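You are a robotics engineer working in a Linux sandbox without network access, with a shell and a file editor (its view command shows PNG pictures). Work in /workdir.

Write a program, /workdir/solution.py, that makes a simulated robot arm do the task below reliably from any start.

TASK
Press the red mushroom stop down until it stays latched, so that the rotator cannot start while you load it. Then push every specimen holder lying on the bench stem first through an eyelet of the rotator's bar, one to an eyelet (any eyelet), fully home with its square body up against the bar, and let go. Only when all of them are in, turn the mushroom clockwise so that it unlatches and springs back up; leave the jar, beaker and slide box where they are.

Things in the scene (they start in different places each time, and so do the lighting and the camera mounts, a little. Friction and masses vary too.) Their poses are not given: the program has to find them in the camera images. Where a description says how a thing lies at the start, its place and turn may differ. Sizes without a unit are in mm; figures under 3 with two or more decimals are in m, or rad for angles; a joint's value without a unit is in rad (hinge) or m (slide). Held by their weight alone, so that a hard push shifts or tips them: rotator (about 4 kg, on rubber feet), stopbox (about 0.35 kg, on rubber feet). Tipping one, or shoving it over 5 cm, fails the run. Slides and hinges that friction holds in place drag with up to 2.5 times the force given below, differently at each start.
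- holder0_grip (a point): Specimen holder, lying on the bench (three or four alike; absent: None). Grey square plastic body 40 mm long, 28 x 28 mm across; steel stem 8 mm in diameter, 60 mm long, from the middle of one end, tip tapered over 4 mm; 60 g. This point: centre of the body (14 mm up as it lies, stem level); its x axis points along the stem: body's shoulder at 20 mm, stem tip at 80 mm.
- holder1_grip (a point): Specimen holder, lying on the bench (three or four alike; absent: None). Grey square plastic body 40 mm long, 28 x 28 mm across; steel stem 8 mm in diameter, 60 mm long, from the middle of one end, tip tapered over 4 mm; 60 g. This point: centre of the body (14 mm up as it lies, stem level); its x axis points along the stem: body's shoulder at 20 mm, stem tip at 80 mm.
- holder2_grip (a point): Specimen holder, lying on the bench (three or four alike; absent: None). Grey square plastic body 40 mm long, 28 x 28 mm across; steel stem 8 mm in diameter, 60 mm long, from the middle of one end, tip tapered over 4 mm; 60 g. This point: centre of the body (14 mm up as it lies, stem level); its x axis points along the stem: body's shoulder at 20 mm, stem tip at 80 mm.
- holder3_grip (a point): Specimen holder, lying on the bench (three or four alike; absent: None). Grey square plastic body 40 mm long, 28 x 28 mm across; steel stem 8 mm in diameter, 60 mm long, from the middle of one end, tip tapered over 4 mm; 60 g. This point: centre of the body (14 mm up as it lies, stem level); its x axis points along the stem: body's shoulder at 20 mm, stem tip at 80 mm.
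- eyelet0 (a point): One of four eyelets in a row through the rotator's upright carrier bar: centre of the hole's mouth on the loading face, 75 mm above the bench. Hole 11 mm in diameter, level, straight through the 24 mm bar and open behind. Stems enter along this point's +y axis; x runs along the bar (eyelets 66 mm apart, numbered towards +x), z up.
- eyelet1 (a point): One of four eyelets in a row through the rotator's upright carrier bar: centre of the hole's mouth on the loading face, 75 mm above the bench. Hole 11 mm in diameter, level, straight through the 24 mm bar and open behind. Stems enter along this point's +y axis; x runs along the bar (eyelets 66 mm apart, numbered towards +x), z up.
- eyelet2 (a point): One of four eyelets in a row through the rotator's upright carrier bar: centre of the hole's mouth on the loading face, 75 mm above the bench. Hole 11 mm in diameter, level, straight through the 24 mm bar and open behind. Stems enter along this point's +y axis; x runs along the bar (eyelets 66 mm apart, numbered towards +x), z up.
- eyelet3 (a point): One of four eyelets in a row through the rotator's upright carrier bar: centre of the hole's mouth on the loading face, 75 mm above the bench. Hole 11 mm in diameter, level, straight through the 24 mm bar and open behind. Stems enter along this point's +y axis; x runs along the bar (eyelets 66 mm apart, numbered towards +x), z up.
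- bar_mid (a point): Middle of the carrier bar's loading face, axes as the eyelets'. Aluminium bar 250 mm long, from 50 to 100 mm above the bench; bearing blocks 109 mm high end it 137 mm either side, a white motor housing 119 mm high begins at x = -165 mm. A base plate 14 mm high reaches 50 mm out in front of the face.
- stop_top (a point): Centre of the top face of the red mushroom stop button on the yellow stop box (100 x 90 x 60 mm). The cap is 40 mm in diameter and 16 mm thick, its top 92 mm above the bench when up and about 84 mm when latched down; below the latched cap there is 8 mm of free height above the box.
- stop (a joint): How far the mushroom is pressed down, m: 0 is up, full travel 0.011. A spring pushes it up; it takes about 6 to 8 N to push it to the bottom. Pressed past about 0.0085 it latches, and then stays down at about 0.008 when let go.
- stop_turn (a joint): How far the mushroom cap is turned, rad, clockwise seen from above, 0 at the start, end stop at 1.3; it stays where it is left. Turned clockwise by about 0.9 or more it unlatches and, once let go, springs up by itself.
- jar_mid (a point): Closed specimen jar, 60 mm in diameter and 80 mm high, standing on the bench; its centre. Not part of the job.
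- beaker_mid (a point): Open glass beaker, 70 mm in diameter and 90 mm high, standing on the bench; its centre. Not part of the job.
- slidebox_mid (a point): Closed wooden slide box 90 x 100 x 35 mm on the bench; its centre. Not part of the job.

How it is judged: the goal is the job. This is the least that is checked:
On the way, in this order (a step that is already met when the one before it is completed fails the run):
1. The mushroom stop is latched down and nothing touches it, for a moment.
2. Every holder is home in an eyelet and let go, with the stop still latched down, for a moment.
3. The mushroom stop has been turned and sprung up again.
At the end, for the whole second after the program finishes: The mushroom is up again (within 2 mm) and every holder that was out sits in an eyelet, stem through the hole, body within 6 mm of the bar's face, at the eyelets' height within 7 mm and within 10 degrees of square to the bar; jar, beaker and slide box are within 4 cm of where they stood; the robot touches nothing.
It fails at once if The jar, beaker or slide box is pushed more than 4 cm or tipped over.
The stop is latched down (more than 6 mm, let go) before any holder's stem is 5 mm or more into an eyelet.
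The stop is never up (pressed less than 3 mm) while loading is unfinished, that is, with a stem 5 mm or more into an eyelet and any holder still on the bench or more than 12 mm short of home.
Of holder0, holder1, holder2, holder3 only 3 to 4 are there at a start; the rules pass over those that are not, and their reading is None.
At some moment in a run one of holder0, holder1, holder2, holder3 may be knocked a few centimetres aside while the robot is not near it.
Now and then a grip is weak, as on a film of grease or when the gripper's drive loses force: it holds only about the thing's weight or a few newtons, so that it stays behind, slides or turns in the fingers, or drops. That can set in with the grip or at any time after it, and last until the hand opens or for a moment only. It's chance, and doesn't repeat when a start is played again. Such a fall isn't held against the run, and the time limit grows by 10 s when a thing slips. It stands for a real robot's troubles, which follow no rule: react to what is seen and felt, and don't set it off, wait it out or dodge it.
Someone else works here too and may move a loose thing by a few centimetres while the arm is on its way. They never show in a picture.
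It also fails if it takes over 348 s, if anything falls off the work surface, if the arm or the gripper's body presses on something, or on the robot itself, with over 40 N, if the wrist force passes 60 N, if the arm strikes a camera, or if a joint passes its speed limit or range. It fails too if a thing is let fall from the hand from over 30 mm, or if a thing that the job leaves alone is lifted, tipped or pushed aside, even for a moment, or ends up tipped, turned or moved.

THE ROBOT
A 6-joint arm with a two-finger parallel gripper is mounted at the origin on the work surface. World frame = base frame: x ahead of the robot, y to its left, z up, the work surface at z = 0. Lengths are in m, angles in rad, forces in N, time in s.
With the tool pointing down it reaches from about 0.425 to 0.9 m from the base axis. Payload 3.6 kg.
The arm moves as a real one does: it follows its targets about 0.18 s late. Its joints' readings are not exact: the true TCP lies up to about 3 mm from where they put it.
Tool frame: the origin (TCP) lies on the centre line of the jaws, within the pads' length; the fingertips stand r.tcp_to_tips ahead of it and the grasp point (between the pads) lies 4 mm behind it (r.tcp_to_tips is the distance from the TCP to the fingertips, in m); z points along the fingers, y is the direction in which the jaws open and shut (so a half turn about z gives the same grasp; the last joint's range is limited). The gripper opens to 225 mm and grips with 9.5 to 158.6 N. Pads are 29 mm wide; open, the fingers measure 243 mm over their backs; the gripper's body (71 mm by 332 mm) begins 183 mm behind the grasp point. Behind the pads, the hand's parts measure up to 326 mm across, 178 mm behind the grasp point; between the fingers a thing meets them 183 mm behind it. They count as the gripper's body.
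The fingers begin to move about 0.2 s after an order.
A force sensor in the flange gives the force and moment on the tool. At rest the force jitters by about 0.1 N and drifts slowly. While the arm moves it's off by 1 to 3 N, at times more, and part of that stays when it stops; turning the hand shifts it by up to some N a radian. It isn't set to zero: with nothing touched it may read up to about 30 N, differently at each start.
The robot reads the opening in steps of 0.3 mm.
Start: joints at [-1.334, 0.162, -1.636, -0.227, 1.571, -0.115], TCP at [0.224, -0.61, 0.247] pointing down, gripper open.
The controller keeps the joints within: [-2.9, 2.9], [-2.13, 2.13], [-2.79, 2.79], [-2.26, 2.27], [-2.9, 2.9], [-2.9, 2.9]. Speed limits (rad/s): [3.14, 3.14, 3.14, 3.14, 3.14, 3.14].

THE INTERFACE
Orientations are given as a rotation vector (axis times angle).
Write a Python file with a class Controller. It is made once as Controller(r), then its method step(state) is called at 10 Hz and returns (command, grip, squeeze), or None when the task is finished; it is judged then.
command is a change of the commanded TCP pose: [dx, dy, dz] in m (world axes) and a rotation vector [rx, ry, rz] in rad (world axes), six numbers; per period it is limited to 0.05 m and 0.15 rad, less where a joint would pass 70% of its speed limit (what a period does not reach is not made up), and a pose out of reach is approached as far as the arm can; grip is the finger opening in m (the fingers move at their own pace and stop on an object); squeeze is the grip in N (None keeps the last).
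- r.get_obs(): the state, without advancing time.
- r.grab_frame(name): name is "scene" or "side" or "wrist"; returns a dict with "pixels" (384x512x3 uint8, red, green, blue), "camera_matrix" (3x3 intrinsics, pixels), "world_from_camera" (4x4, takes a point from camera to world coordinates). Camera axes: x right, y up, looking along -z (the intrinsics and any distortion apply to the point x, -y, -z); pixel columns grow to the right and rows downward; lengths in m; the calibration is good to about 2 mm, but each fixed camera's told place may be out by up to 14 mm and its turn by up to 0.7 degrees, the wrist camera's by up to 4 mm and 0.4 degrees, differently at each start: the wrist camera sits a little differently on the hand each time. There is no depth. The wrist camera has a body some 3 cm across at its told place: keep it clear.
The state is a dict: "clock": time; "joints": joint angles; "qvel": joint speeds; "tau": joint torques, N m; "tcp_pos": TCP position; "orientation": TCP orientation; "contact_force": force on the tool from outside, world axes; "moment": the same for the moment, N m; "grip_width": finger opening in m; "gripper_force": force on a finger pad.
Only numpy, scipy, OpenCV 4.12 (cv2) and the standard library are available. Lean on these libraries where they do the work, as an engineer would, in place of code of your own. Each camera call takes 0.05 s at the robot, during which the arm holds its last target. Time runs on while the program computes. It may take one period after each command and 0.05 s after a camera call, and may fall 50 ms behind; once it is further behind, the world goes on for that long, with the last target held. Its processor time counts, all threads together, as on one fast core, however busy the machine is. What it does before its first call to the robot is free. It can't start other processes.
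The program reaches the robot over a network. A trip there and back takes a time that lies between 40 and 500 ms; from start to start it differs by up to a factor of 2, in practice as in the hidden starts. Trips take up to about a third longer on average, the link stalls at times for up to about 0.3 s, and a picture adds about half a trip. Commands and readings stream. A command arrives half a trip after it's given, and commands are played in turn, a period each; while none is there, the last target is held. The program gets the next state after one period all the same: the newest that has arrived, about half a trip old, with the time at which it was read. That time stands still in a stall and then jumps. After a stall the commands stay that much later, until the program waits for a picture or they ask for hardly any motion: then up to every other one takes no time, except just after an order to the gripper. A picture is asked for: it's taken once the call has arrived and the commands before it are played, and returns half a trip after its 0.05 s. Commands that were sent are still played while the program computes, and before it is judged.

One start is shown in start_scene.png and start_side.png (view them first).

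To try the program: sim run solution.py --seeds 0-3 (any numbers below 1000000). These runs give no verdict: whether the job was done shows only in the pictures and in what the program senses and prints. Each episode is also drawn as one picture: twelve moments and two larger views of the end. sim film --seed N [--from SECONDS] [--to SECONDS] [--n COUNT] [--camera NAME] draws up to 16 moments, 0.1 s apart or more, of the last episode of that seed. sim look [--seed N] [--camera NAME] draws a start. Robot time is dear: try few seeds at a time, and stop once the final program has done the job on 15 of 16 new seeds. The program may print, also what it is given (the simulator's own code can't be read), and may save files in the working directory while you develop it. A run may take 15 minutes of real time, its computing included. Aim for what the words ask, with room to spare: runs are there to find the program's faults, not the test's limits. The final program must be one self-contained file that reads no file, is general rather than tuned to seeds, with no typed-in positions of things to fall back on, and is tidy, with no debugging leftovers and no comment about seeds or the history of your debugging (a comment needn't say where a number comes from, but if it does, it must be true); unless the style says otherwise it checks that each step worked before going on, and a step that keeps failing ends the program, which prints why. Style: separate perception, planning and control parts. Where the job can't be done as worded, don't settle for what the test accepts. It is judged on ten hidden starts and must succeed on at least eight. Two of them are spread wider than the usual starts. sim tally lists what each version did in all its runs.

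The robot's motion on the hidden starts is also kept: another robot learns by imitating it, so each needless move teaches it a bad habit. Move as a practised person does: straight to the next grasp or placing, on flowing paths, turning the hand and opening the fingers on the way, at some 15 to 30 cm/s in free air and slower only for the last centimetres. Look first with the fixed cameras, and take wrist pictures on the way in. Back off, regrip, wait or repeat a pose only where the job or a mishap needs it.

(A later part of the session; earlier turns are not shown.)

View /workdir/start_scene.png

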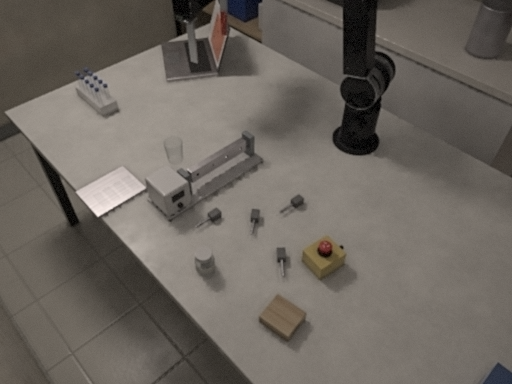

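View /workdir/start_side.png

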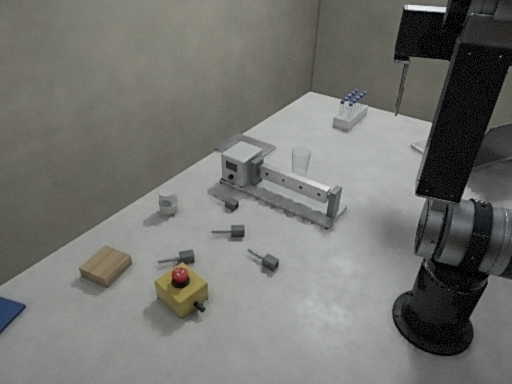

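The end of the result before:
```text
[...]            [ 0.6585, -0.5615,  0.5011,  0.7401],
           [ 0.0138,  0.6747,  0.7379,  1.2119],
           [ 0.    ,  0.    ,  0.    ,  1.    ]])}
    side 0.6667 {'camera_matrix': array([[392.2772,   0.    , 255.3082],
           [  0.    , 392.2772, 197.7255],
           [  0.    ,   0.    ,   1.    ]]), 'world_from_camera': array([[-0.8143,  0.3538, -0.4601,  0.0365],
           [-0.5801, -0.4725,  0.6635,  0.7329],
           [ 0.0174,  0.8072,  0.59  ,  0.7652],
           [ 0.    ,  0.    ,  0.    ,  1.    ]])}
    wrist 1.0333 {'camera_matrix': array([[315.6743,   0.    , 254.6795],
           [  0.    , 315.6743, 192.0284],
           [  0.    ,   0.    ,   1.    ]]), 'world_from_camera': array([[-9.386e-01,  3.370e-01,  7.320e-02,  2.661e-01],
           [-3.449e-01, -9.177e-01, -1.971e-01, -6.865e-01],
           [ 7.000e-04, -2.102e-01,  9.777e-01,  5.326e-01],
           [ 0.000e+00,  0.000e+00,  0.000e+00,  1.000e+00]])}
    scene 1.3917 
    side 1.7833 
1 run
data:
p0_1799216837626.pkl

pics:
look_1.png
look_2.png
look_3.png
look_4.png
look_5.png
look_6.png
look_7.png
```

```bash
cd /workdir; cat > dev/probe1.py <<'E'
import numpy as np, pickle, time
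from scipy.spatial.transform import Rotation as Ro
def down(y): return Ro.from_euler('z',y)*Ro.from_euler('x',np.pi)
class Controller:
    def __init__(s,r):
        s.r=r; o=r.get_obs(); s.p=o['tcp_pos'].copy(); s.R=Ro.from_rotvec(o['orientation']); s.g=0.225
        x=s.R.apply([1,0,0]); s.y=np.arctan2(x[1],x[0])
        s.log=[]; s.fr=[]; s.gen=s.run()
    def pic(s,n):
        f=s.r.grab_frame(n); f['name']=n; f['obs']=s.r.get_obs(); s.fr.append(f)
    def go(s,p,y,wait=5):
        p0=s.p.copy(); y0=s.y; p=np.array(p)
        n=int(max(np.linalg.norm(p-p0)/0.022,abs(y-y0)/0.08,4))+1
        for i in range(1,n+1):
            u=i/n; u=u*u*(3-2*u)
            q=p0+(p-p0)*u; s.y=y0+(y-y0)*u; R=down(s.y)
            c=np.r_[q-s.p,(R*s.R.inv()).as_rotvec()]; s.p=q; s.R=R
            yield c
        for i in range(wait): yield np.zeros(6)
    def run(s):
        for n in('scene','side','wrist'): s.pic(n)
        s.g=0.06
        yield from s.go([0.58,-0.02,0.2],-np.pi/2,0); s.pic('wrist'); s.pic('wrist'); s.pic('wrist')
        s.g=0.028
        yield from s.go([0.58,-0.12,0.14],-np.pi/2); s.pic('wrist')
        s.g=0.0
        yield from s.go([0.58,0.1,0.14],0); s.pic('wrist')
        s.g=0.06
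        yield from s.go([0.58,-0.17,0.15],np.pi/2); s.pic('wrist');s.pic('scene');s.pic('side')
        yield from s.go([0.5,0.3,0.14],0); s.pic('wrist');s.pic('scene');s.pic('side')
        yield from s.go([0.78,0.1,0.14],0); s.pic('wrist')
    def step(s,st):
        c=next(s.gen,None)
        s.log.append((st,s.p.copy(),s.y,s.g))
        if c is None:
            pickle.dump((s.fr,s.log),open('/workdir/data/p1_%d.pkl'%int(time.time()*1000),'wb')); return None
        return c,s.g,20
E
sim run dev/probe1.py --seeds 1; python3 -c "
import pickle,glob,cv2,numpy as np
fr,log=pickle.load(open(sorted(glob.glob('data/p1*'))[-1],'rb'))
im=[f['pixels'][...,::-1] for f in fr][3:]
print(len(im))
cv2.imwrite('m.png',np.vstack([np.hstack(im[i:i+3]) for i in (0,3,6,9)]))"
```

View /workdir/m.png

```text
seed 1: ran (20.75 s)
  peaks (forces smoothed over 0.04 s; joint_speed as a share of its limit): {'wrist_N': 4.54, 'joint_speed': 0.52}
seed 1 drawn, picture: /workdir/pics/film_2_1.png
1 run
12
```

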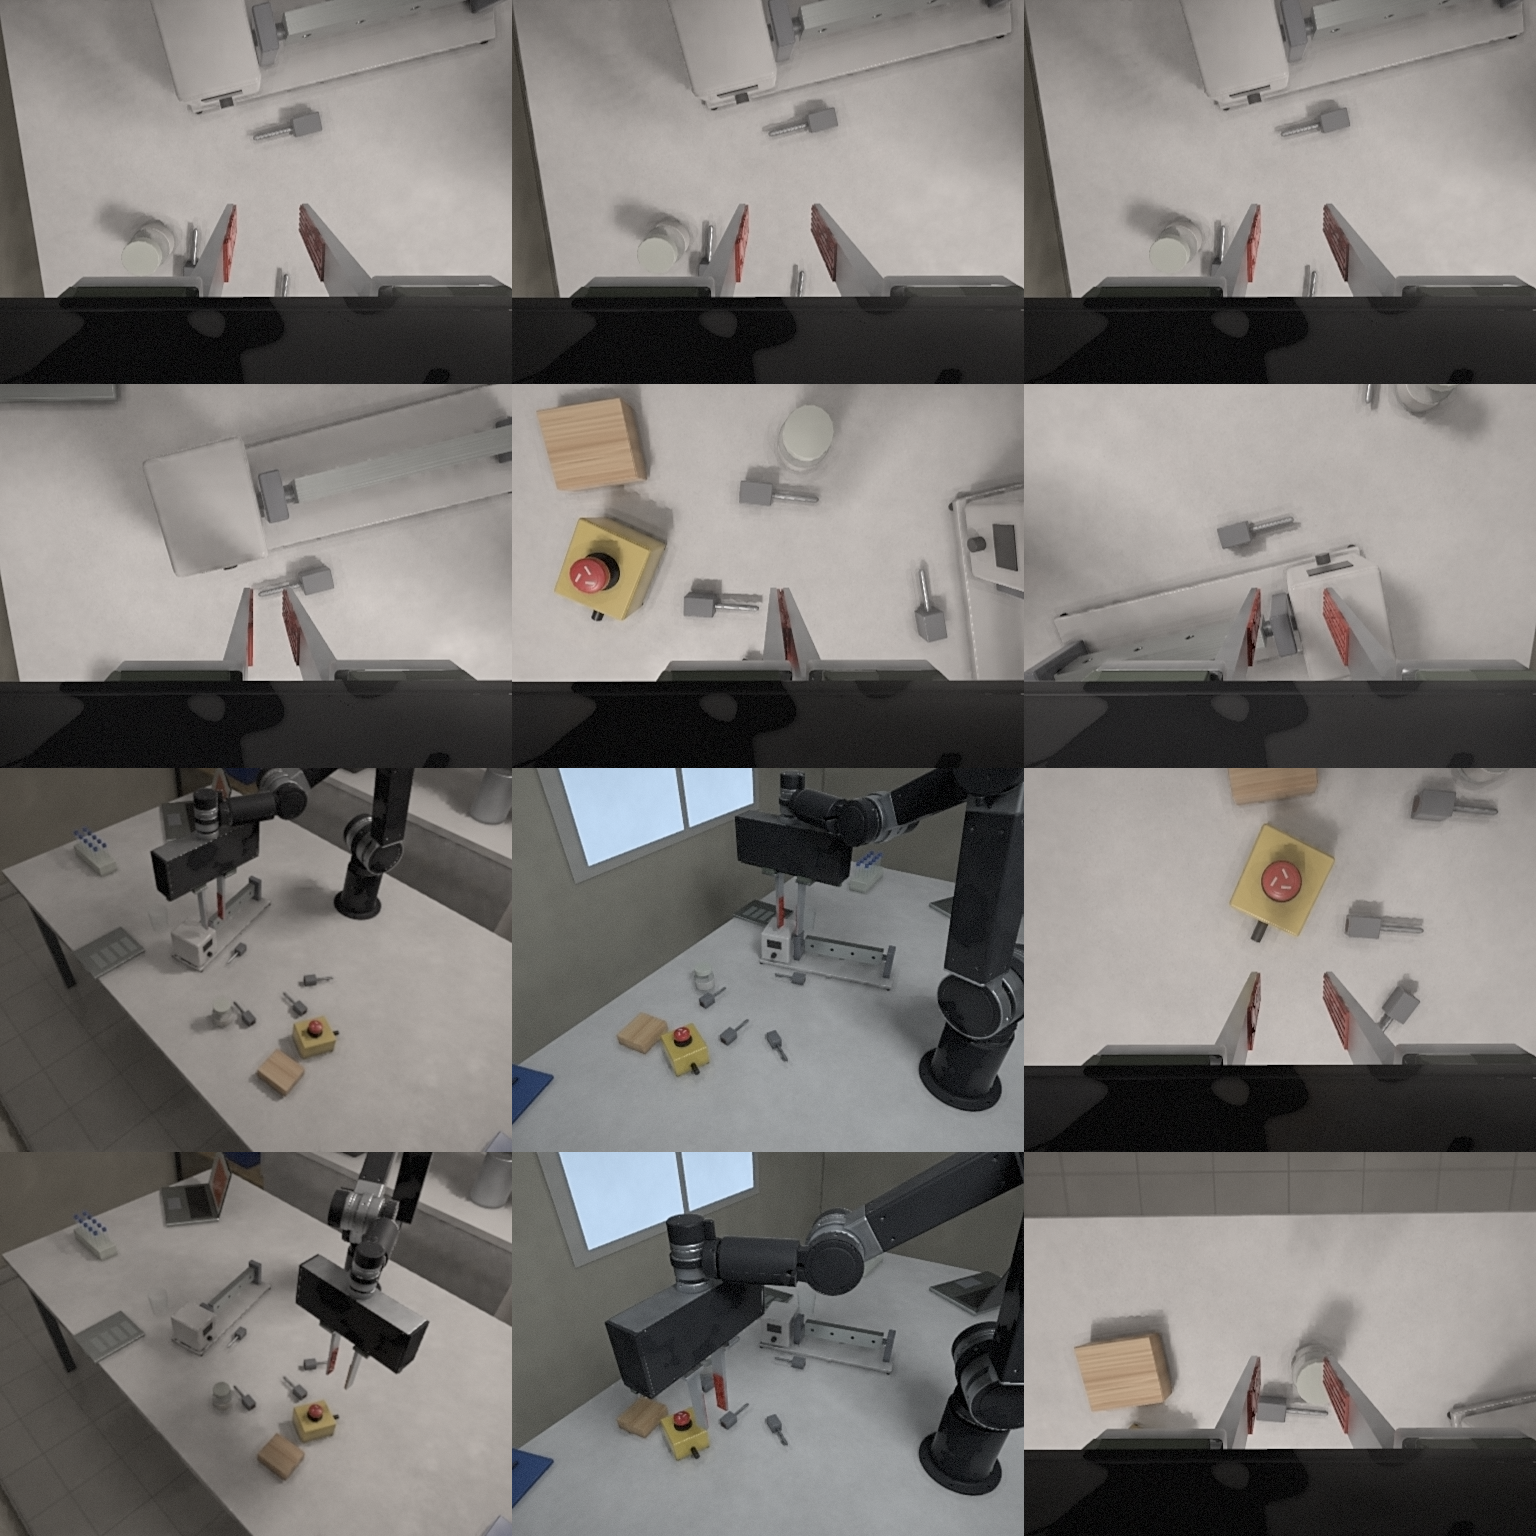

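```bash
cd /workdir; cat > dev/a1.py <<'E'
import pickle,glob,cv2,numpy as np
from scipy.spatial.transform import Rotation as Ro
np.set_printoptions(precision=4,suppress=True,linewidth=200)
fr,log=pickle.load(open(sorted(glob.glob('data/p1*'))[-1],'rb'))
for f in fr:
    if f['name']!='wrist': continue
    o=f['obs']; R=Ro.from_rotvec(o['orientation']); T=f['world_from_camera']
    print(round(o['clock'],2),R.inv().apply(T[:3,3]-o['tcp_pos']),(R.inv()*Ro.from_matrix(T[:3,:3])).as_euler('xyz',degrees=True),f['camera_matrix'][[0,0,1],[0,2,2]],list(f))
for st,p,y,g in log[::2]:
    print(round(st['clock'],2),p,(st['tcp_pos']-p)*1000,round(y,3),st['joints'],st['contact_force'].round(1),round(st['grip_width'],4),round(st['gripper_force'],1))
E
python3 dev/a1.py
cat > dev/probe2.py <<'E'
import numpy as np, pickle, time
class Controller:
    def __init__(s,r):
        fr=[]
        for n in ('scene','side','wrist'):
            f=r.grab_frame(n); f['name']=n; f['obs']=r.get_obs(); fr.append(f)
        k=int(time.time()*1000); print(k,fr[-1]['obs']['clock'])
        pickle.dump(fr,open('/workdir/data/p2_%d.pkl'%k,'wb'))
    def step(s,st):
        return None
E
sim run dev/probe2.py --seeds 0-23 | grep -v -e peaks -e printed | paste - - 
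```

```text
0.91 [ 0.0861 -0.0132 -0.2867] [167.9161   0.0471  89.9822] [315.6743 254.6795 192.0284] ['pixels', 'camera_matrix', 'world_from_camera', 'name', 'obs']
4.53 [ 0.0906 -0.0095 -0.2871] [167.9168   0.0444  89.8075] [315.6743 254.6795 192.0284] ['pixels', 'camera_matrix', 'world_from_camera', 'name', 'obs']
4.84 [ 0.0862 -0.013  -0.2866] [167.8898   0.0509  89.9718] [315.6743 254.6795 192.0284] ['pixels', 'camera_matrix', 'world_from_camera', 'name', 'obs']
5.17 [ 0.0861 -0.0132 -0.2867] [167.9144   0.0502  89.9839] [315.6743 254.6795 192.0284] ['pixels', 'camera_matrix', 'world_from_camera', 'name', 'obs']
6.66 [ 0.086  -0.0133 -0.2869] [167.9203   0.0291  89.9839] [315.6743 254.6795 192.0284] ['pixels', 'camera_matrix', 'world_from_camera', 'name', 'obs']
9.55 [ 0.0861 -0.0131 -0.2868] [167.9623   0.047   90.0001] [315.6743 254.6795 192.0284] ['pixels', 'camera_matrix', 'world_from_camera', 'name', 'obs']
12.41 [ 0.0864 -0.0132 -0.2866] [167.91     0.0397  89.9654] [315.6743 254.6795 192.0284] ['pixels', 'camera_matrix', 'world_from_camera', 'name', 'obs']
16.23 [ 0.0862 -0.0129 -0.2864] [167.8699   0.0449  89.9804] [315.6743 254.6795 192.0284] ['pixels', 'camera_matrix', 'world_from_camera', 'name', 'obs']
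19.33 [ 0.0861 -0.0133 -0.2868] [167.9277   0.0503  89.9805] [315.6743 254.6795 192.0284] ['pixels', 'camera_matrix', 'world_from_camera', 'name', 'obs']
0.0 [ 0.225  -0.6082  0.2459] [-1.0214 -1.6923  0.1321] -1.22 [-1.3343  0.1619 -1.6363 -0.2264  1.5708 -0.1153] [  2.  -12.6  -5.7] 0.2249 0.0
1.13 [ 0.2327 -0.5954  0.2449] [ -8.8155 -14.577    1.1496] -1.228 [-1.3343  0.1618 -1.6363 -0.2264  1.5708 -0.1153] [  1.9 -12.6  -5.4] 0.2249 0.0
1.31 [ 0.2473 -0.5712  0.243 ] [-23.3925 -38.7012   3.0313] -1.242 [-1.3343  0.1618 -1.6363 -0.2264  1.5708 -0.1153] [  2.1 -12.5  -5.3] 0.2249 0.0
1.53 [ 0.2676 -0.5376  0.2404] [-38.1768 -63.3874   5.264 ] -1.262 [-1.3226  0.1468 -1.656  -0.2318  1.5708 -0.0976] [  1.1 -13.   -5. ] 0.2025 0.0
1.74 [ 0.2926 -0.4962  0.2372] [-50.5019 -84.305    7.1465] -1.287 [-1.2949  0.114  -1.6989 -0.2428  1.5708 -0.0579] [  0.4 -13.2  -6.1] 0.1745 0.0
1.93 [ 0.3212 -0.4487  0.2335] [ -61.4433 -102.9873    8.8121] -1.315 [-1.2537  0.0709 -1.7535 -0.2546  1.5708 -0.0002] [  3.  -12.6  -5.7] 0.1485 0.0
2.15 [ 0.3525 -0.397   0.2294] [ -67.309  -113.2267    9.7551] -1.346 [-1.1894  0.0138 -1.8231 -0.2673  1.5707  0.0886] [  1.9 -11.3  -5.9] 0.1194 0.0
2.33 [ 0.3853 -0.3426  0.2252] [ -76.1694 -128.2427   10.957 ] -1.378 [-1.123  -0.0343 -1.8798 -0.2759  1.5708  0.1783] [  2.1 -13.1  -4.5] 0.0958 0.0
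2.55 [ 0.4186 -0.2874  0.2209] [ -76.0776 -128.2457   10.9372] -1.411 [-1.0208 -0.0905 -1.9445 -0.2844  1.5708  0.3132] [  1.2 -12.3  -6.5] 0.0654 0.0
2.7 [ 0.4515 -0.233   0.2166] [ -86.3612 -145.4727   12.2421] -1.444 [-0.9461 -0.1196 -1.9785 -0.2894  1.5708  0.4102] [  1.2 -15.2  -4. ] 0.0601 0.0
2.94 [ 0.4827 -0.1812  0.2126] [ -78.1718 -131.9868   11.1187] -1.475 [-0.8056 -0.151  -2.02   -0.2994  1.5708  0.5895] [ -0.  -14.1  -4.4] 0.0601 0.0
3.13 [ 0.5113 -0.1337  0.2089] [ -75.3546 -127.0364   10.7692] -1.503 [-0.6868 -0.1568 -2.0369 -0.3106  1.5708  0.7394] [ -0.2 -13.3  -5.1] 0.0601 0.0
3.35 [ 0.5363 -0.0923  0.2056] [ -66.0925 -111.0355   12.4986] -1.528 [-0.5547 -0.1493 -2.04   -0.3272  1.5708  0.9057] [ -0.6 -14.5  -5.4] 0.0601 0.0
3.54 [ 0.5566 -0.0587  0.203 ] [-61.8966 -95.5083   6.9885] -1.548 [-0.447  -0.1215 -2.0358 -0.3423  1.5708  1.0416] [ -1.6 -13.3  -7.6] 0.0601 0.0
3.72 [ 0.5712 -0.0346  0.2011] [-53.3597 -80.8455   5.9153] -1.562 [-0.3608 -0.0885 -2.0165 -0.3559  1.5708  1.1511] [  1.1 -12.8  -5.6] 0.0601 0.0
3.95 [ 0.579  -0.0217  0.2001] [-36.1002 -51.6679   3.8086] -1.57 [-0.2713 -0.0438 -1.9854 -0.3694  1.5708  1.2659] [ -1.3 -13.6  -8.3] 0.0601 0.0
4.13 [ 0.58   -0.0274  0.1956] [-21.7418 -20.1622   6.4686] -1.571 [-0.2189 -0.0124 -1.961  -0.3764  1.5708  1.3338] [  1.  -12.4  -5.3] 0.0601 0.0
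5.38 [ 0.58 -0.07  0.17] [ 0.062  49.7161 30.5139] -1.571 [-0.1635  0.0353 -1.9185 -0.383   1.5698  1.4073] [  0.1 -13.6  -5.4] 0.0601 0.0
5.58 [ 0.58   -0.1126  0.1444] [ 2.836  89.8662 56.4076] -1.571 [-0.1669  0.0381 -1.9185 -0.3912  1.5698  1.407 ] [  0.2 -10.4  -5.1] 0.0598 0.0
5.75 [ 0.58 -0.12  0.14] [ 3.7503 75.8211 48.9282] -1.571 [-0.203   0.0539 -1.9403 -0.43    1.5699  1.3681] [ 0.3 -8.8 -5. ] 0.041 0.0
5.97 [ 0.58 -0.12  0.14] [ 3.2271 28.1058 19.5241] -1.571 [-0.2826  0.1001 -1.983  -0.5165  1.5697  1.2901] [ -1.3 -15.6  -6.9] 0.0283 0.0
6.18 [ 0.58 -0.12  0.14] [1.5405 3.9166 3.9629] -1.571 [-0.3228  0.1272 -2.0021 -0.5605  1.5698  1.2491] [  0.3 -14.4  -6.1] 0.028 0.0
6.74 [ 0.58   -0.1138  0.14  ] [ 0.1736 -6.3739  0.6634] -1.527 [-0.3302  0.1314 -2.0072 -0.5682  1.5698  1.2405] [  0.5 -13.   -5.1] 0.028 0.0
6.97 [ 0.58   -0.0971  0.14  ] [  0.076  -23.1482   0.5349] -1.407 [-0.3304  0.1314 -2.0074 -0.5683  1.5698  1.2395] [  0.6 -12.8  -4.8] 0.028 0.0
7.16 [ 0.58   -0.0725  0.14  ] [ -0.7116 -45.8241  -0.5706] -1.232 [-0.3276  0.1314 -2.0094 -0.5683  1.5698  1.2168] [ -0.1 -13.   -4.8] 0.0197 0.0
7.34 [ 0.58   -0.0426  0.14  ] [ -1.0685 -63.4927  -3.2121] -1.018 [-0.3079  0.1313 -2.0153 -0.5698  1.5697  1.1515] [  0.  -14.7  -6.4] 0.0011 0.0
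7.54 [ 0.58 -0.01  0.14] [ -1.1309 -76.2604  -3.8864] -0.785 [-0.2754  0.1256 -2.0235 -0.5712  1.5698  1.0437] [  0.5 -12.5  -5. ] 0.0006 0.0
7.74 [0.58   0.0226 0.14  ] [ -0.9799 -85.2604  -3.8772] -0.553 [-0.236   0.1193 -2.031  -0.5725  1.5698  0.9146] [  1.7 -14.5  -3.1] 0.0006 0.0
7.95 [0.58   0.0525 0.14  ] [ -0.809  -83.6206  -3.8383] -0.339 [-0.1824  0.1139 -2.0373 -0.5736  1.5698  0.7427] [  4.8 -11.3  -4.3] 0.0006 0.0
8.15 [0.58   0.0771 0.14  ] [ -0.7312 -75.9324  -3.8601] -0.163 [-0.1268  0.1123 -2.0394 -0.5741  1.5698  0.5668] [  4.8 -12.1  -5.4] 0.0006 0.0
8.36 [0.58   0.0938 0.14  ] [ -1.6897 -60.0373  -3.8428] -0.044 [-0.0704  0.1123 -2.0394 -0.5741  1.5698  0.39  ] [ 3.3 -9.  -5.8] 0.0006 0.0
8.56 [0.58 0.1  0.14] [ -3.9444 -38.7773  -3.8225] 0.0 [-0.0229  0.1122 -2.0394 -0.5741  1.5698  0.2411] [ 3.9 -7.  -6.1] 0.0006 0.0
8.73 [0.58 0.1  0.14] [ -4.3632 -20.1176  -3.7493] 0.0 [ 0.0095  0.116  -2.0352 -0.5742  1.5698  0.139 ] [ 4.9 -7.6 -6.1] 0.0006 0.0
8.96 [0.58 0.1  0.14] [-3.4189 -5.8984 -2.9375] 0.0 [ 0.034   0.1205 -2.0286 -0.5741  1.5698  0.0622] [ 3.2 -6.3 -6.1] 0.0006 0.0
9.17 [0.58   0.098  0.1401] [-0.379   0.2595 -0.2469] 0.011 [ 0.0411  0.1221 -2.0217 -0.5742  1.5698  0.045 ] [ 3.8 -7.  -5.4] 0.0006 0.0
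9.74 [0.58   0.0836 0.1406] [ 0.2636 15.8256  0.0366] 0.095 [ 0.0429  0.1226 -2.0186 -0.5719  1.5698  0.0429] [ 4.  -6.7 -5. ] 0.0006 0.0
9.93 [0.58   0.0578 0.1416] [ 0.0962 41.5742 -1.0371] 0.245 [ 0.0429  0.1226 -2.0186 -0.5715  1.5698  0.0333] [ 4.  -6.5 -5.6] 0.0006 0.0
10.15 [0.58   0.0239 0.1428] [ 1.417  65.5876 -2.4831] 0.443 [ 0.0259  0.1226 -2.0186 -0.5707  1.5698 -0.0521] [ 3.9 -5.6 -4.1] 0.0227 0.0
10.33 [ 0.58   -0.0148  0.1443] [ 4.0597 84.1615 -2.2603] 0.668 [-0.0087  0.1191 -2.0187 -0.5694  1.5698 -0.2032] [ 5.1 -6.  -4.9] 0.0474 0.0
10.5 [ 0.58   -0.0552  0.1457] [  4.2971 102.0704  -2.9126] 0.903 [-0.0472  0.1136 -2.0222 -0.5673  1.5698 -0.37  ] [ 4.4 -4.2 -6.2] 0.0596 0.0
10.72 [ 0.58   -0.0939  0.1472] [  4.4046 103.0078  -3.0805] 1.128 [-0.1121  0.1082 -2.0238 -0.5632  1.5698 -0.6535] [ 1.8 -3.5 -5.9] 0.0601 0.0
10.9 [ 0.58   -0.1278  0.1484] [  2.3035 102.8461  -5.0266] 1.325 [-0.1709  0.1075 -2.0238 -0.5586  1.5698 -0.9103] [ 1.8 -2.3 -4.2] 0.0601 0.0
11.14 [ 0.58   -0.1536  0.1494] [ 0.3566 81.1319 -3.2901] 1.475 [-0.2518  0.1079 -2.015  -0.551   1.5698 -1.269 ] [ 0.4 -2.4 -5.6] 0.0601 0.0
11.32 [ 0.58   -0.168   0.1499] [ 0.5655 62.0579 -1.7179] 1.559 [-0.307   0.1161 -1.9992 -0.5448  1.5698 -1.5188] [-1.4 -0.9 -5.5] 0.0601 0.0
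11.53 [ 0.58 -0.17  0.15] [ 0.5315 32.3671 -0.6213] 1.571 [-0.3578  0.1289 -1.98   -0.5381  1.5698 -1.7535] [-1.9 -4.8 -5.5] 0.0601 0.0
11.74 [ 0.58 -0.17  0.15] [ 0.4885 11.1459  0.1433] 1.571 [-0.3911  0.1395 -1.9647 -0.5332  1.5698 -1.9105] [-1.9 -4.5 -5. ] 0.0601 0.0
11.92 [ 0.58 -0.17  0.15] [0.3834 3.2399 0.4784] 1.571 [-0.4033  0.1435 -1.9587 -0.5312  1.5697 -1.9669] [-2.6 -2.9 -5.2] 0.0601 0.0
13.21 [ 0.5781 -0.1591  0.1498] [  1.9157 -11.2579   0.7521] 1.534 [-0.4102  0.1447 -1.957  -0.5306  1.5717 -1.981 ] [-2.8 -2.8 -5. ] 0.0601 0.0
13.42 [ 0.573  -0.129   0.1491] [  7.025  -41.2703   1.3647] 1.434 [-0.4102  0.1448 -1.957  -0.5307  1.5718 -1.981 ] [-2.7 -2.7 -5.2] 0.0601 0.0
13.6 [ 0.5654 -0.0842  0.1482] [ 15.0953 -82.5259   2.1818] 1.284 [-0.4044  0.1439 -1.9582 -0.5306  1.5717 -1.9524] [-1.8 -5.8 -5.3] 0.0601 0.0
13.81 [ 0.556  -0.0288  0.147 ] [  19.042  -113.2423    1.1992] 1.099 [-0.3693  0.1243 -1.984  -0.5306  1.5717 -1.8374] [-1.1 -5.8 -6.2] 0.0601 0.0
13.97 [0.5454 0.033  0.1457] [  24.6168 -143.951     1.8874] 0.892 [-0.3219  0.0996 -2.0147 -0.5366  1.5717 -1.6871] [-1.4 -3.9 -4.7] 0.0601 0.0
14.21 [0.5346 0.097  0.1443] [  26.1883 -149.0512    2.2119] 0.679 [-0.2265  0.0613 -2.0613 -0.5453  1.5718 -1.3967] [-0.7 -4.8 -3.3] 0.0601 0.0
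14.42 [0.524  0.1588 0.143 ] [  27.8141 -157.0964    2.431 ] 0.472 [-0.134   0.0368 -2.0915 -0.5513  1.5723 -1.1262] [-0.1 -4.9 -6.4] 0.0601 0.0
14.62 [0.5146 0.2142 0.1418] [  27.7234 -153.6757    2.3444] 0.287 [-0.0274  0.0243 -2.109  -0.5565  1.5723 -0.8231] [ 1.7 -2.8 -5.3] 0.0601 0.0
14.81 [0.507  0.259  0.1409] [  25.2497 -138.5643    3.1433] 0.137 [ 0.084   0.0234 -2.1124 -0.5611  1.5724 -0.512 ] [ 3.1 -4.1 -6.1] 0.0601 0.0
15.01 [0.5019 0.2891 0.1402] [  16.1571 -110.239     0.6655] 0.037 [ 0.1944  0.0352 -2.1077 -0.5645  1.5724 -0.2045] [ 2.5 -6.1 -4.5] 0.0601 0.0
15.22 [0.5  0.3  0.14] [  8.5823 -66.7665  -0.1893] 0.0 [ 0.2949  0.0629 -2.0819 -0.5666  1.5723  0.0791] [ 3.2 -5.1 -6.8] 0.0601 0.0
15.41 [0.5  0.3  0.14] [  2.5617 -31.9576  -0.8722] 0.0 [ 0.3572  0.0864 -2.0583 -0.5667  1.5724  0.2584] [ 4.7 -5.5 -4.5] 0.0601 0.0
15.59 [0.5  0.3  0.14] [ -0.9275 -10.8834  -1.1562] 0.0 [ 0.394   0.1025 -2.0415 -0.5666  1.5724  0.3656] [ 3.  -5.5 -5.8] 0.0601 0.0
15.81 [0.5031 0.2978 0.14  ] [-4.3791 -0.1755 -0.4784] 0.0 [ 0.4078  0.1089 -2.0344 -0.5692  1.5723  0.4049] [ 4.2 -6.3 -5.9] 0.0601 0.0
17.07 [0.5258 0.2815 0.14  ] [-25.7924  18.1858   0.5008] 0.0 [ 0.4117  0.1105 -2.0326 -0.5732  1.5703  0.4116] [ 3.6 -7.1 -5.6] 0.0601 0.0
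17.29 [0.5649 0.2536 0.14  ] [-63.5769  46.3394   0.6225] 0.0 [ 0.4111  0.1129 -2.0298 -0.5731  1.5703  0.4116] [ 2.2 -5.7 -5.6] 0.0601 0.0
17.49 [0.6139 0.2187 0.14  ] [-95.6492  70.7193   1.3935] 0.0 [ 0.3832  0.1307 -2.0088 -0.5731  1.5703  0.3837] [ 2.6 -5.9 -5.9] 0.0601 0.0
17.69 [0.6661 0.1813 0.14  ] [-113.8984   83.6515    1.557 ] 0.0 [ 0.3253  0.1713 -1.9589 -0.5643  1.5703  0.326 ] [ 3.  -4.4 -5.4] 0.0601 0.0
17.9 [0.7151 0.1464 0.14  ] [-115.5269   84.8233    1.5661] 0.0 [ 0.2517  0.2353 -1.8759 -0.5451  1.5703  0.2533] [ 4.3 -4.9 -4.9] 0.0601 0.0
18.07 [0.7542 0.1185 0.14  ] [-110.0484   80.8875    1.6095] 0.0 [ 0.1893  0.3016 -1.7841 -0.5197  1.5703  0.191 ] [ 5.2 -4.8 -4. ] 0.0601 0.0
18.28 [0.7769 0.1022 0.14  ] [-81.1017  59.6832   1.4491] 0.0 [ 0.1241  0.3854 -1.6608 -0.4801  1.5702  0.1262] [ 6.2 -7.2 -4.8] 0.0601 0.0
18.48 [0.78 0.1  0.14] [-45.8015  34.0525   1.3396] 0.0 [ 0.0805  0.4529 -1.5555 -0.4422  1.5703  0.0823] [ 3.3 -6.7 -4.4] 0.0601 0.0
18.68 [0.78 0.1  0.14] [-14.6873  11.2788   1.2293] 0.0 [ 0.0478  0.5108 -1.4615 -0.4062  1.5703  0.0498] [ 5.3 -8.5 -4.9] 0.0601 0.0
18.88 [0.78 0.1  0.14] [-1.5532  1.1406  0.8374] 0.0 [ 0.0341  0.5375 -1.4168 -0.3865  1.5702  0.0353] [ 4.5 -7.4 -4.9] 0.0601 0.0
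seed 0: ran (2.45 s)	    1799217735215 1.0333
seed 1: ran (2.33 s)	    1799217736361 0.9083
seed 2: ran (2.24 s)	    1799217742438 0.8583
seed 3: ran (2.5 s)	    1799217745188 1.0583
seed 4: ran (2.62 s)	    1799217757563 1.175
seed 5: ran (2.73 s)	    1799217757194 1.3
seed 6: ran (2.71 s)	    1799217768092 1.275
seed 7: ran (3.01 s)	    1799217768589 1.5583
seed 8: ran (2.96 s)	    1799217780354 1.4833
seed 9: ran (2.58 s)	    1799217782644 1.175
seed 10: ran (2.8 s)	    1799217789880 1.3583
seed 11: ran (2.49 s)	    1799217790308 1.0917
seed 12: ran (2.58 s)	    1799217798975 1.1583
seed 13: ran (2.38 s)	    1799217800783 0.95
seed 14: ran (2.53 s)	    1799217811084 1.1
seed 15: ran (2.33 s)	    1799217814711 0.9417
seed 16: ran (2.96 s)	    1799217821412 1.5167
seed 17: ran (2.38 s)	    1799217820455 0.9833
seed 18: ran (2.5 s)	    1799217827838 1.0917
seed 19: ran (2.53 s)	    1799217834414 1.1083
seed 20: ran (2.76 s)	    1799217838875 1.325
seed 21: ran (2.86 s)	    1799217840472 1.4167
seed 22: ran (2.4 s)	    1799217846417 0.9917
seed 23: ran (2.69 s)	    1799217850646 1.275
24 run
```

```bash
cd /workdir; python3 - <<'E'
import glob,os
fs=sorted(glob.glob('data/p2_*'))
ids="35215 36361 42438 45188 57563 57194 68092 68589 80354 82644 89880 90308 98975 00783 11084 14711 21412 20455 27838 34414 38875 40472 46417 50646".split()
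for i,k in enumerate(ids):
    f=[x for x in fs if x.endswith(k+'.pkl')][0]; os.rename(f,f'data/s{i}.pkl')
E
cat > dev/a2.py <<'E'
import pickle,glob,cv2,numpy as np
from scipy.spatial.transform import Rotation as Ro
np.set_printoptions(precision=4,suppress=True,linewidth=200)
def proj(f,P):
    T=f['world_from_camera'];K=f['camera_matrix']
    c=(P-T[:3,3])@T[:3,:3]*[1,-1,-1]
    return c[...,:2]/c[...,2:]*K[0,0]+K[:2,2]
A=[];B=[];C=[]
for i in range(24):
    fr=pickle.load(open(f'data/s{i}.pkl','rb'))
    f=fr[2];o=f['obs']; R=Ro.from_rotvec(o['orientation']); T=f['world_from_camera']
    print(i,R.inv().apply(T[:3,3]-o['tcp_pos']),(R.inv()*Ro.from_matrix(T[:3,:3])).as_euler('xyz',degrees=True),f['camera_matrix'][[0,0,1],[0,2,2]],fr[1]['world_from_camera'][:3,3],fr[1]['camera_matrix'][0,0],o['tcp_pos'])
    A.append(fr[1]['pixels'][100:384,30:440,::-1])
    X,Y=np.meshgrid(np.arange(0.2,1.0,0.0025),np.arange(0.55,-0.5,-0.0025))
    uv=proj(fr[0],np.dstack([X,Y,X*0+0.014])).astype(np.float32)
    B.append(cv2.remap(fr[0]['pixels'],uv,None,cv2.INTER_LINEAR)[...,::-1])
cv2.imwrite('m.png',np.vstack([np.hstack(A[i:i+4]) for i in range(0,24,4)]))
cv2.imwrite('m2.png',np.vstack([np.hstack(B[i:i+6]) for i in range(0,24,6)]))
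E
python3 dev/a2.py
```

View /workdir/m.png

View /workdir/m2.png

```text
0 [ 0.0861 -0.0132 -0.2867] [167.9149   0.0483  89.9829] [315.6743 254.6795 192.0284] [0.0365 0.7329 0.7652] 392.27716712206137 [ 0.2239 -0.6099  0.2461]
1 [ 0.0861 -0.0132 -0.2867] [167.9161   0.0471  89.9822] [315.6743 254.6795 192.0284] [0.0363 0.7464 0.7806] 392.27716712206137 [ 0.2239 -0.6099  0.246 ]
2 [ 0.0861 -0.0132 -0.2867] [167.9158   0.0471  89.9843] [315.6743 254.6795 192.0284] [0.0348 0.7553 0.8038] 392.27716712206137 [ 0.2239 -0.6099  0.246 ]
3 [ 0.0861 -0.0132 -0.2867] [167.9168   0.0474  89.9827] [315.6743 254.6795 192.0284] [0.0159 0.7644 0.7697] 392.27716712206137 [ 0.2239 -0.6099  0.246 ]
4 [ 0.0861 -0.0132 -0.2867] [167.9168   0.0484  89.9845] [315.6743 254.6795 192.0284] [0.0515 0.7165 0.7954] 392.27716712206137 [ 0.2239 -0.6099  0.246 ]
5 [ 0.0861 -0.0132 -0.2866] [167.913    0.048   89.9826] [315.6743 254.6795 192.0284] [0.0149 0.7423 0.7905] 392.27716712206137 [ 0.2239 -0.6099  0.2461]
6 [ 0.0861 -0.0132 -0.2867] [167.9191   0.0505  89.9853] [315.6743 254.6795 192.0284] [0.0334 0.741  0.7848] 392.27716712206137 [ 0.224  -0.6099  0.246 ]
7 [ 0.0861 -0.0132 -0.2866] [167.9137   0.0493  89.9847] [315.6743 254.6795 192.0284] [0.0161 0.7331 0.7906] 392.27716712206137 [ 0.224  -0.6099  0.2461]
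8 [ 0.0861 -0.0132 -0.2866] [167.9132   0.0453  89.982 ] [315.6743 254.6795 192.0284] [0.0489 0.7301 0.8095] 392.27716712206137 [ 0.2239 -0.61    0.2461]
9 [ 0.0861 -0.0133 -0.2866] [167.9141   0.0472  89.9787] [315.6743 254.6795 192.0284] [0.0481 0.752  0.7853] 392.27716712206137 [ 0.2239 -0.61    0.2461]
10 [ 0.0861 -0.0132 -0.2867] [167.9161   0.0497  89.9818] [315.6743 254.6795 192.0284] [0.0529 0.7587 0.8096] 392.27716712206137 [ 0.224  -0.6099  0.246 ]
11 [ 0.0861 -0.0132 -0.2867] [167.9181   0.0476  89.9817] [315.6743 254.6795 192.0284] [0.0461 0.7301 0.8165] 392.27716712206137 [ 0.2239 -0.6099  0.246 ]
12 [ 0.0861 -0.0132 -0.2867] [167.9172   0.0481  89.9842] [315.6743 254.6795 192.0284] [0.0167 0.7565 0.8039] 392.27716712206137 [ 0.2239 -0.6099  0.246 ]
13 [ 0.0861 -0.0133 -0.2867] [167.9152   0.0475  89.9804] [315.6743 254.6795 192.0284] [0.023  0.7395 0.8033] 392.27716712206137 [ 0.2239 -0.6099  0.246 ]
14 [ 0.0861 -0.0132 -0.2866] [167.9123   0.0492  89.9824] [315.6743 254.6795 192.0284] [0.0266 0.7302 0.7843] 392.27716712206137 [ 0.2239 -0.6099  0.2461]
15 [ 0.0861 -0.0132 -0.2867] [167.9154   0.0495  89.983 ] [315.6743 254.6795 192.0284] [0.0307 0.749  0.7972] 392.27716712206137 [ 0.2239 -0.6099  0.246 ]
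16 [ 0.0861 -0.0132 -0.2867] [167.9161   0.0476  89.9816] [315.6743 254.6795 192.0284] [0.0537 0.7187 0.7767] 392.27716712206137 [ 0.2239 -0.6099  0.246 ]
17 [ 0.0861 -0.0132 -0.2867] [167.9169   0.0494  89.9814] [315.6743 254.6795 192.0284] [0.0266 0.7258 0.7748] 392.27716712206137 [ 0.2239 -0.6099  0.246 ]
18 [ 0.0861 -0.0132 -0.2867] [167.916    0.0476  89.9804] [315.6743 254.6795 192.0284] [0.0223 0.7472 0.8031] 392.27716712206137 [ 0.2239 -0.6099  0.246 ]
19 [ 0.0861 -0.0132 -0.2867] [167.9174   0.0491  89.9844] [315.6743 254.6795 192.0284] [0.0371 0.7347 0.793 ] 392.27716712206137 [ 0.224  -0.6099  0.246 ]
20 [ 0.0861 -0.0132 -0.2867] [167.9149   0.0489  89.9813] [315.6743 254.6795 192.0284] [0.0256 0.7244 0.7778] 392.27716712206137 [ 0.2239 -0.6099  0.2461]
21 [ 0.0861 -0.0132 -0.2867] [167.9168   0.049   89.982 ] [315.6743 254.6795 192.0284] [0.0242 0.7462 0.7811] 392.27716712206137 [ 0.2239 -0.6099  0.246 ]
22 [ 0.0861 -0.0132 -0.2867] [167.9162   0.0496  89.9828] [315.6743 254.6795 192.0284] [0.0317 0.7314 0.7946] 392.27716712206137 [ 0.2239 -0.6099  0.246 ]
23 [ 0.0861 -0.0132 -0.2867] [167.9164   0.0475  89.9808] [315.6743 254.6795 192.0284] [0.0185 0.7261 0.7984] 392.27716712206137 [ 0.2239 -0.6099  0.246 ]
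```

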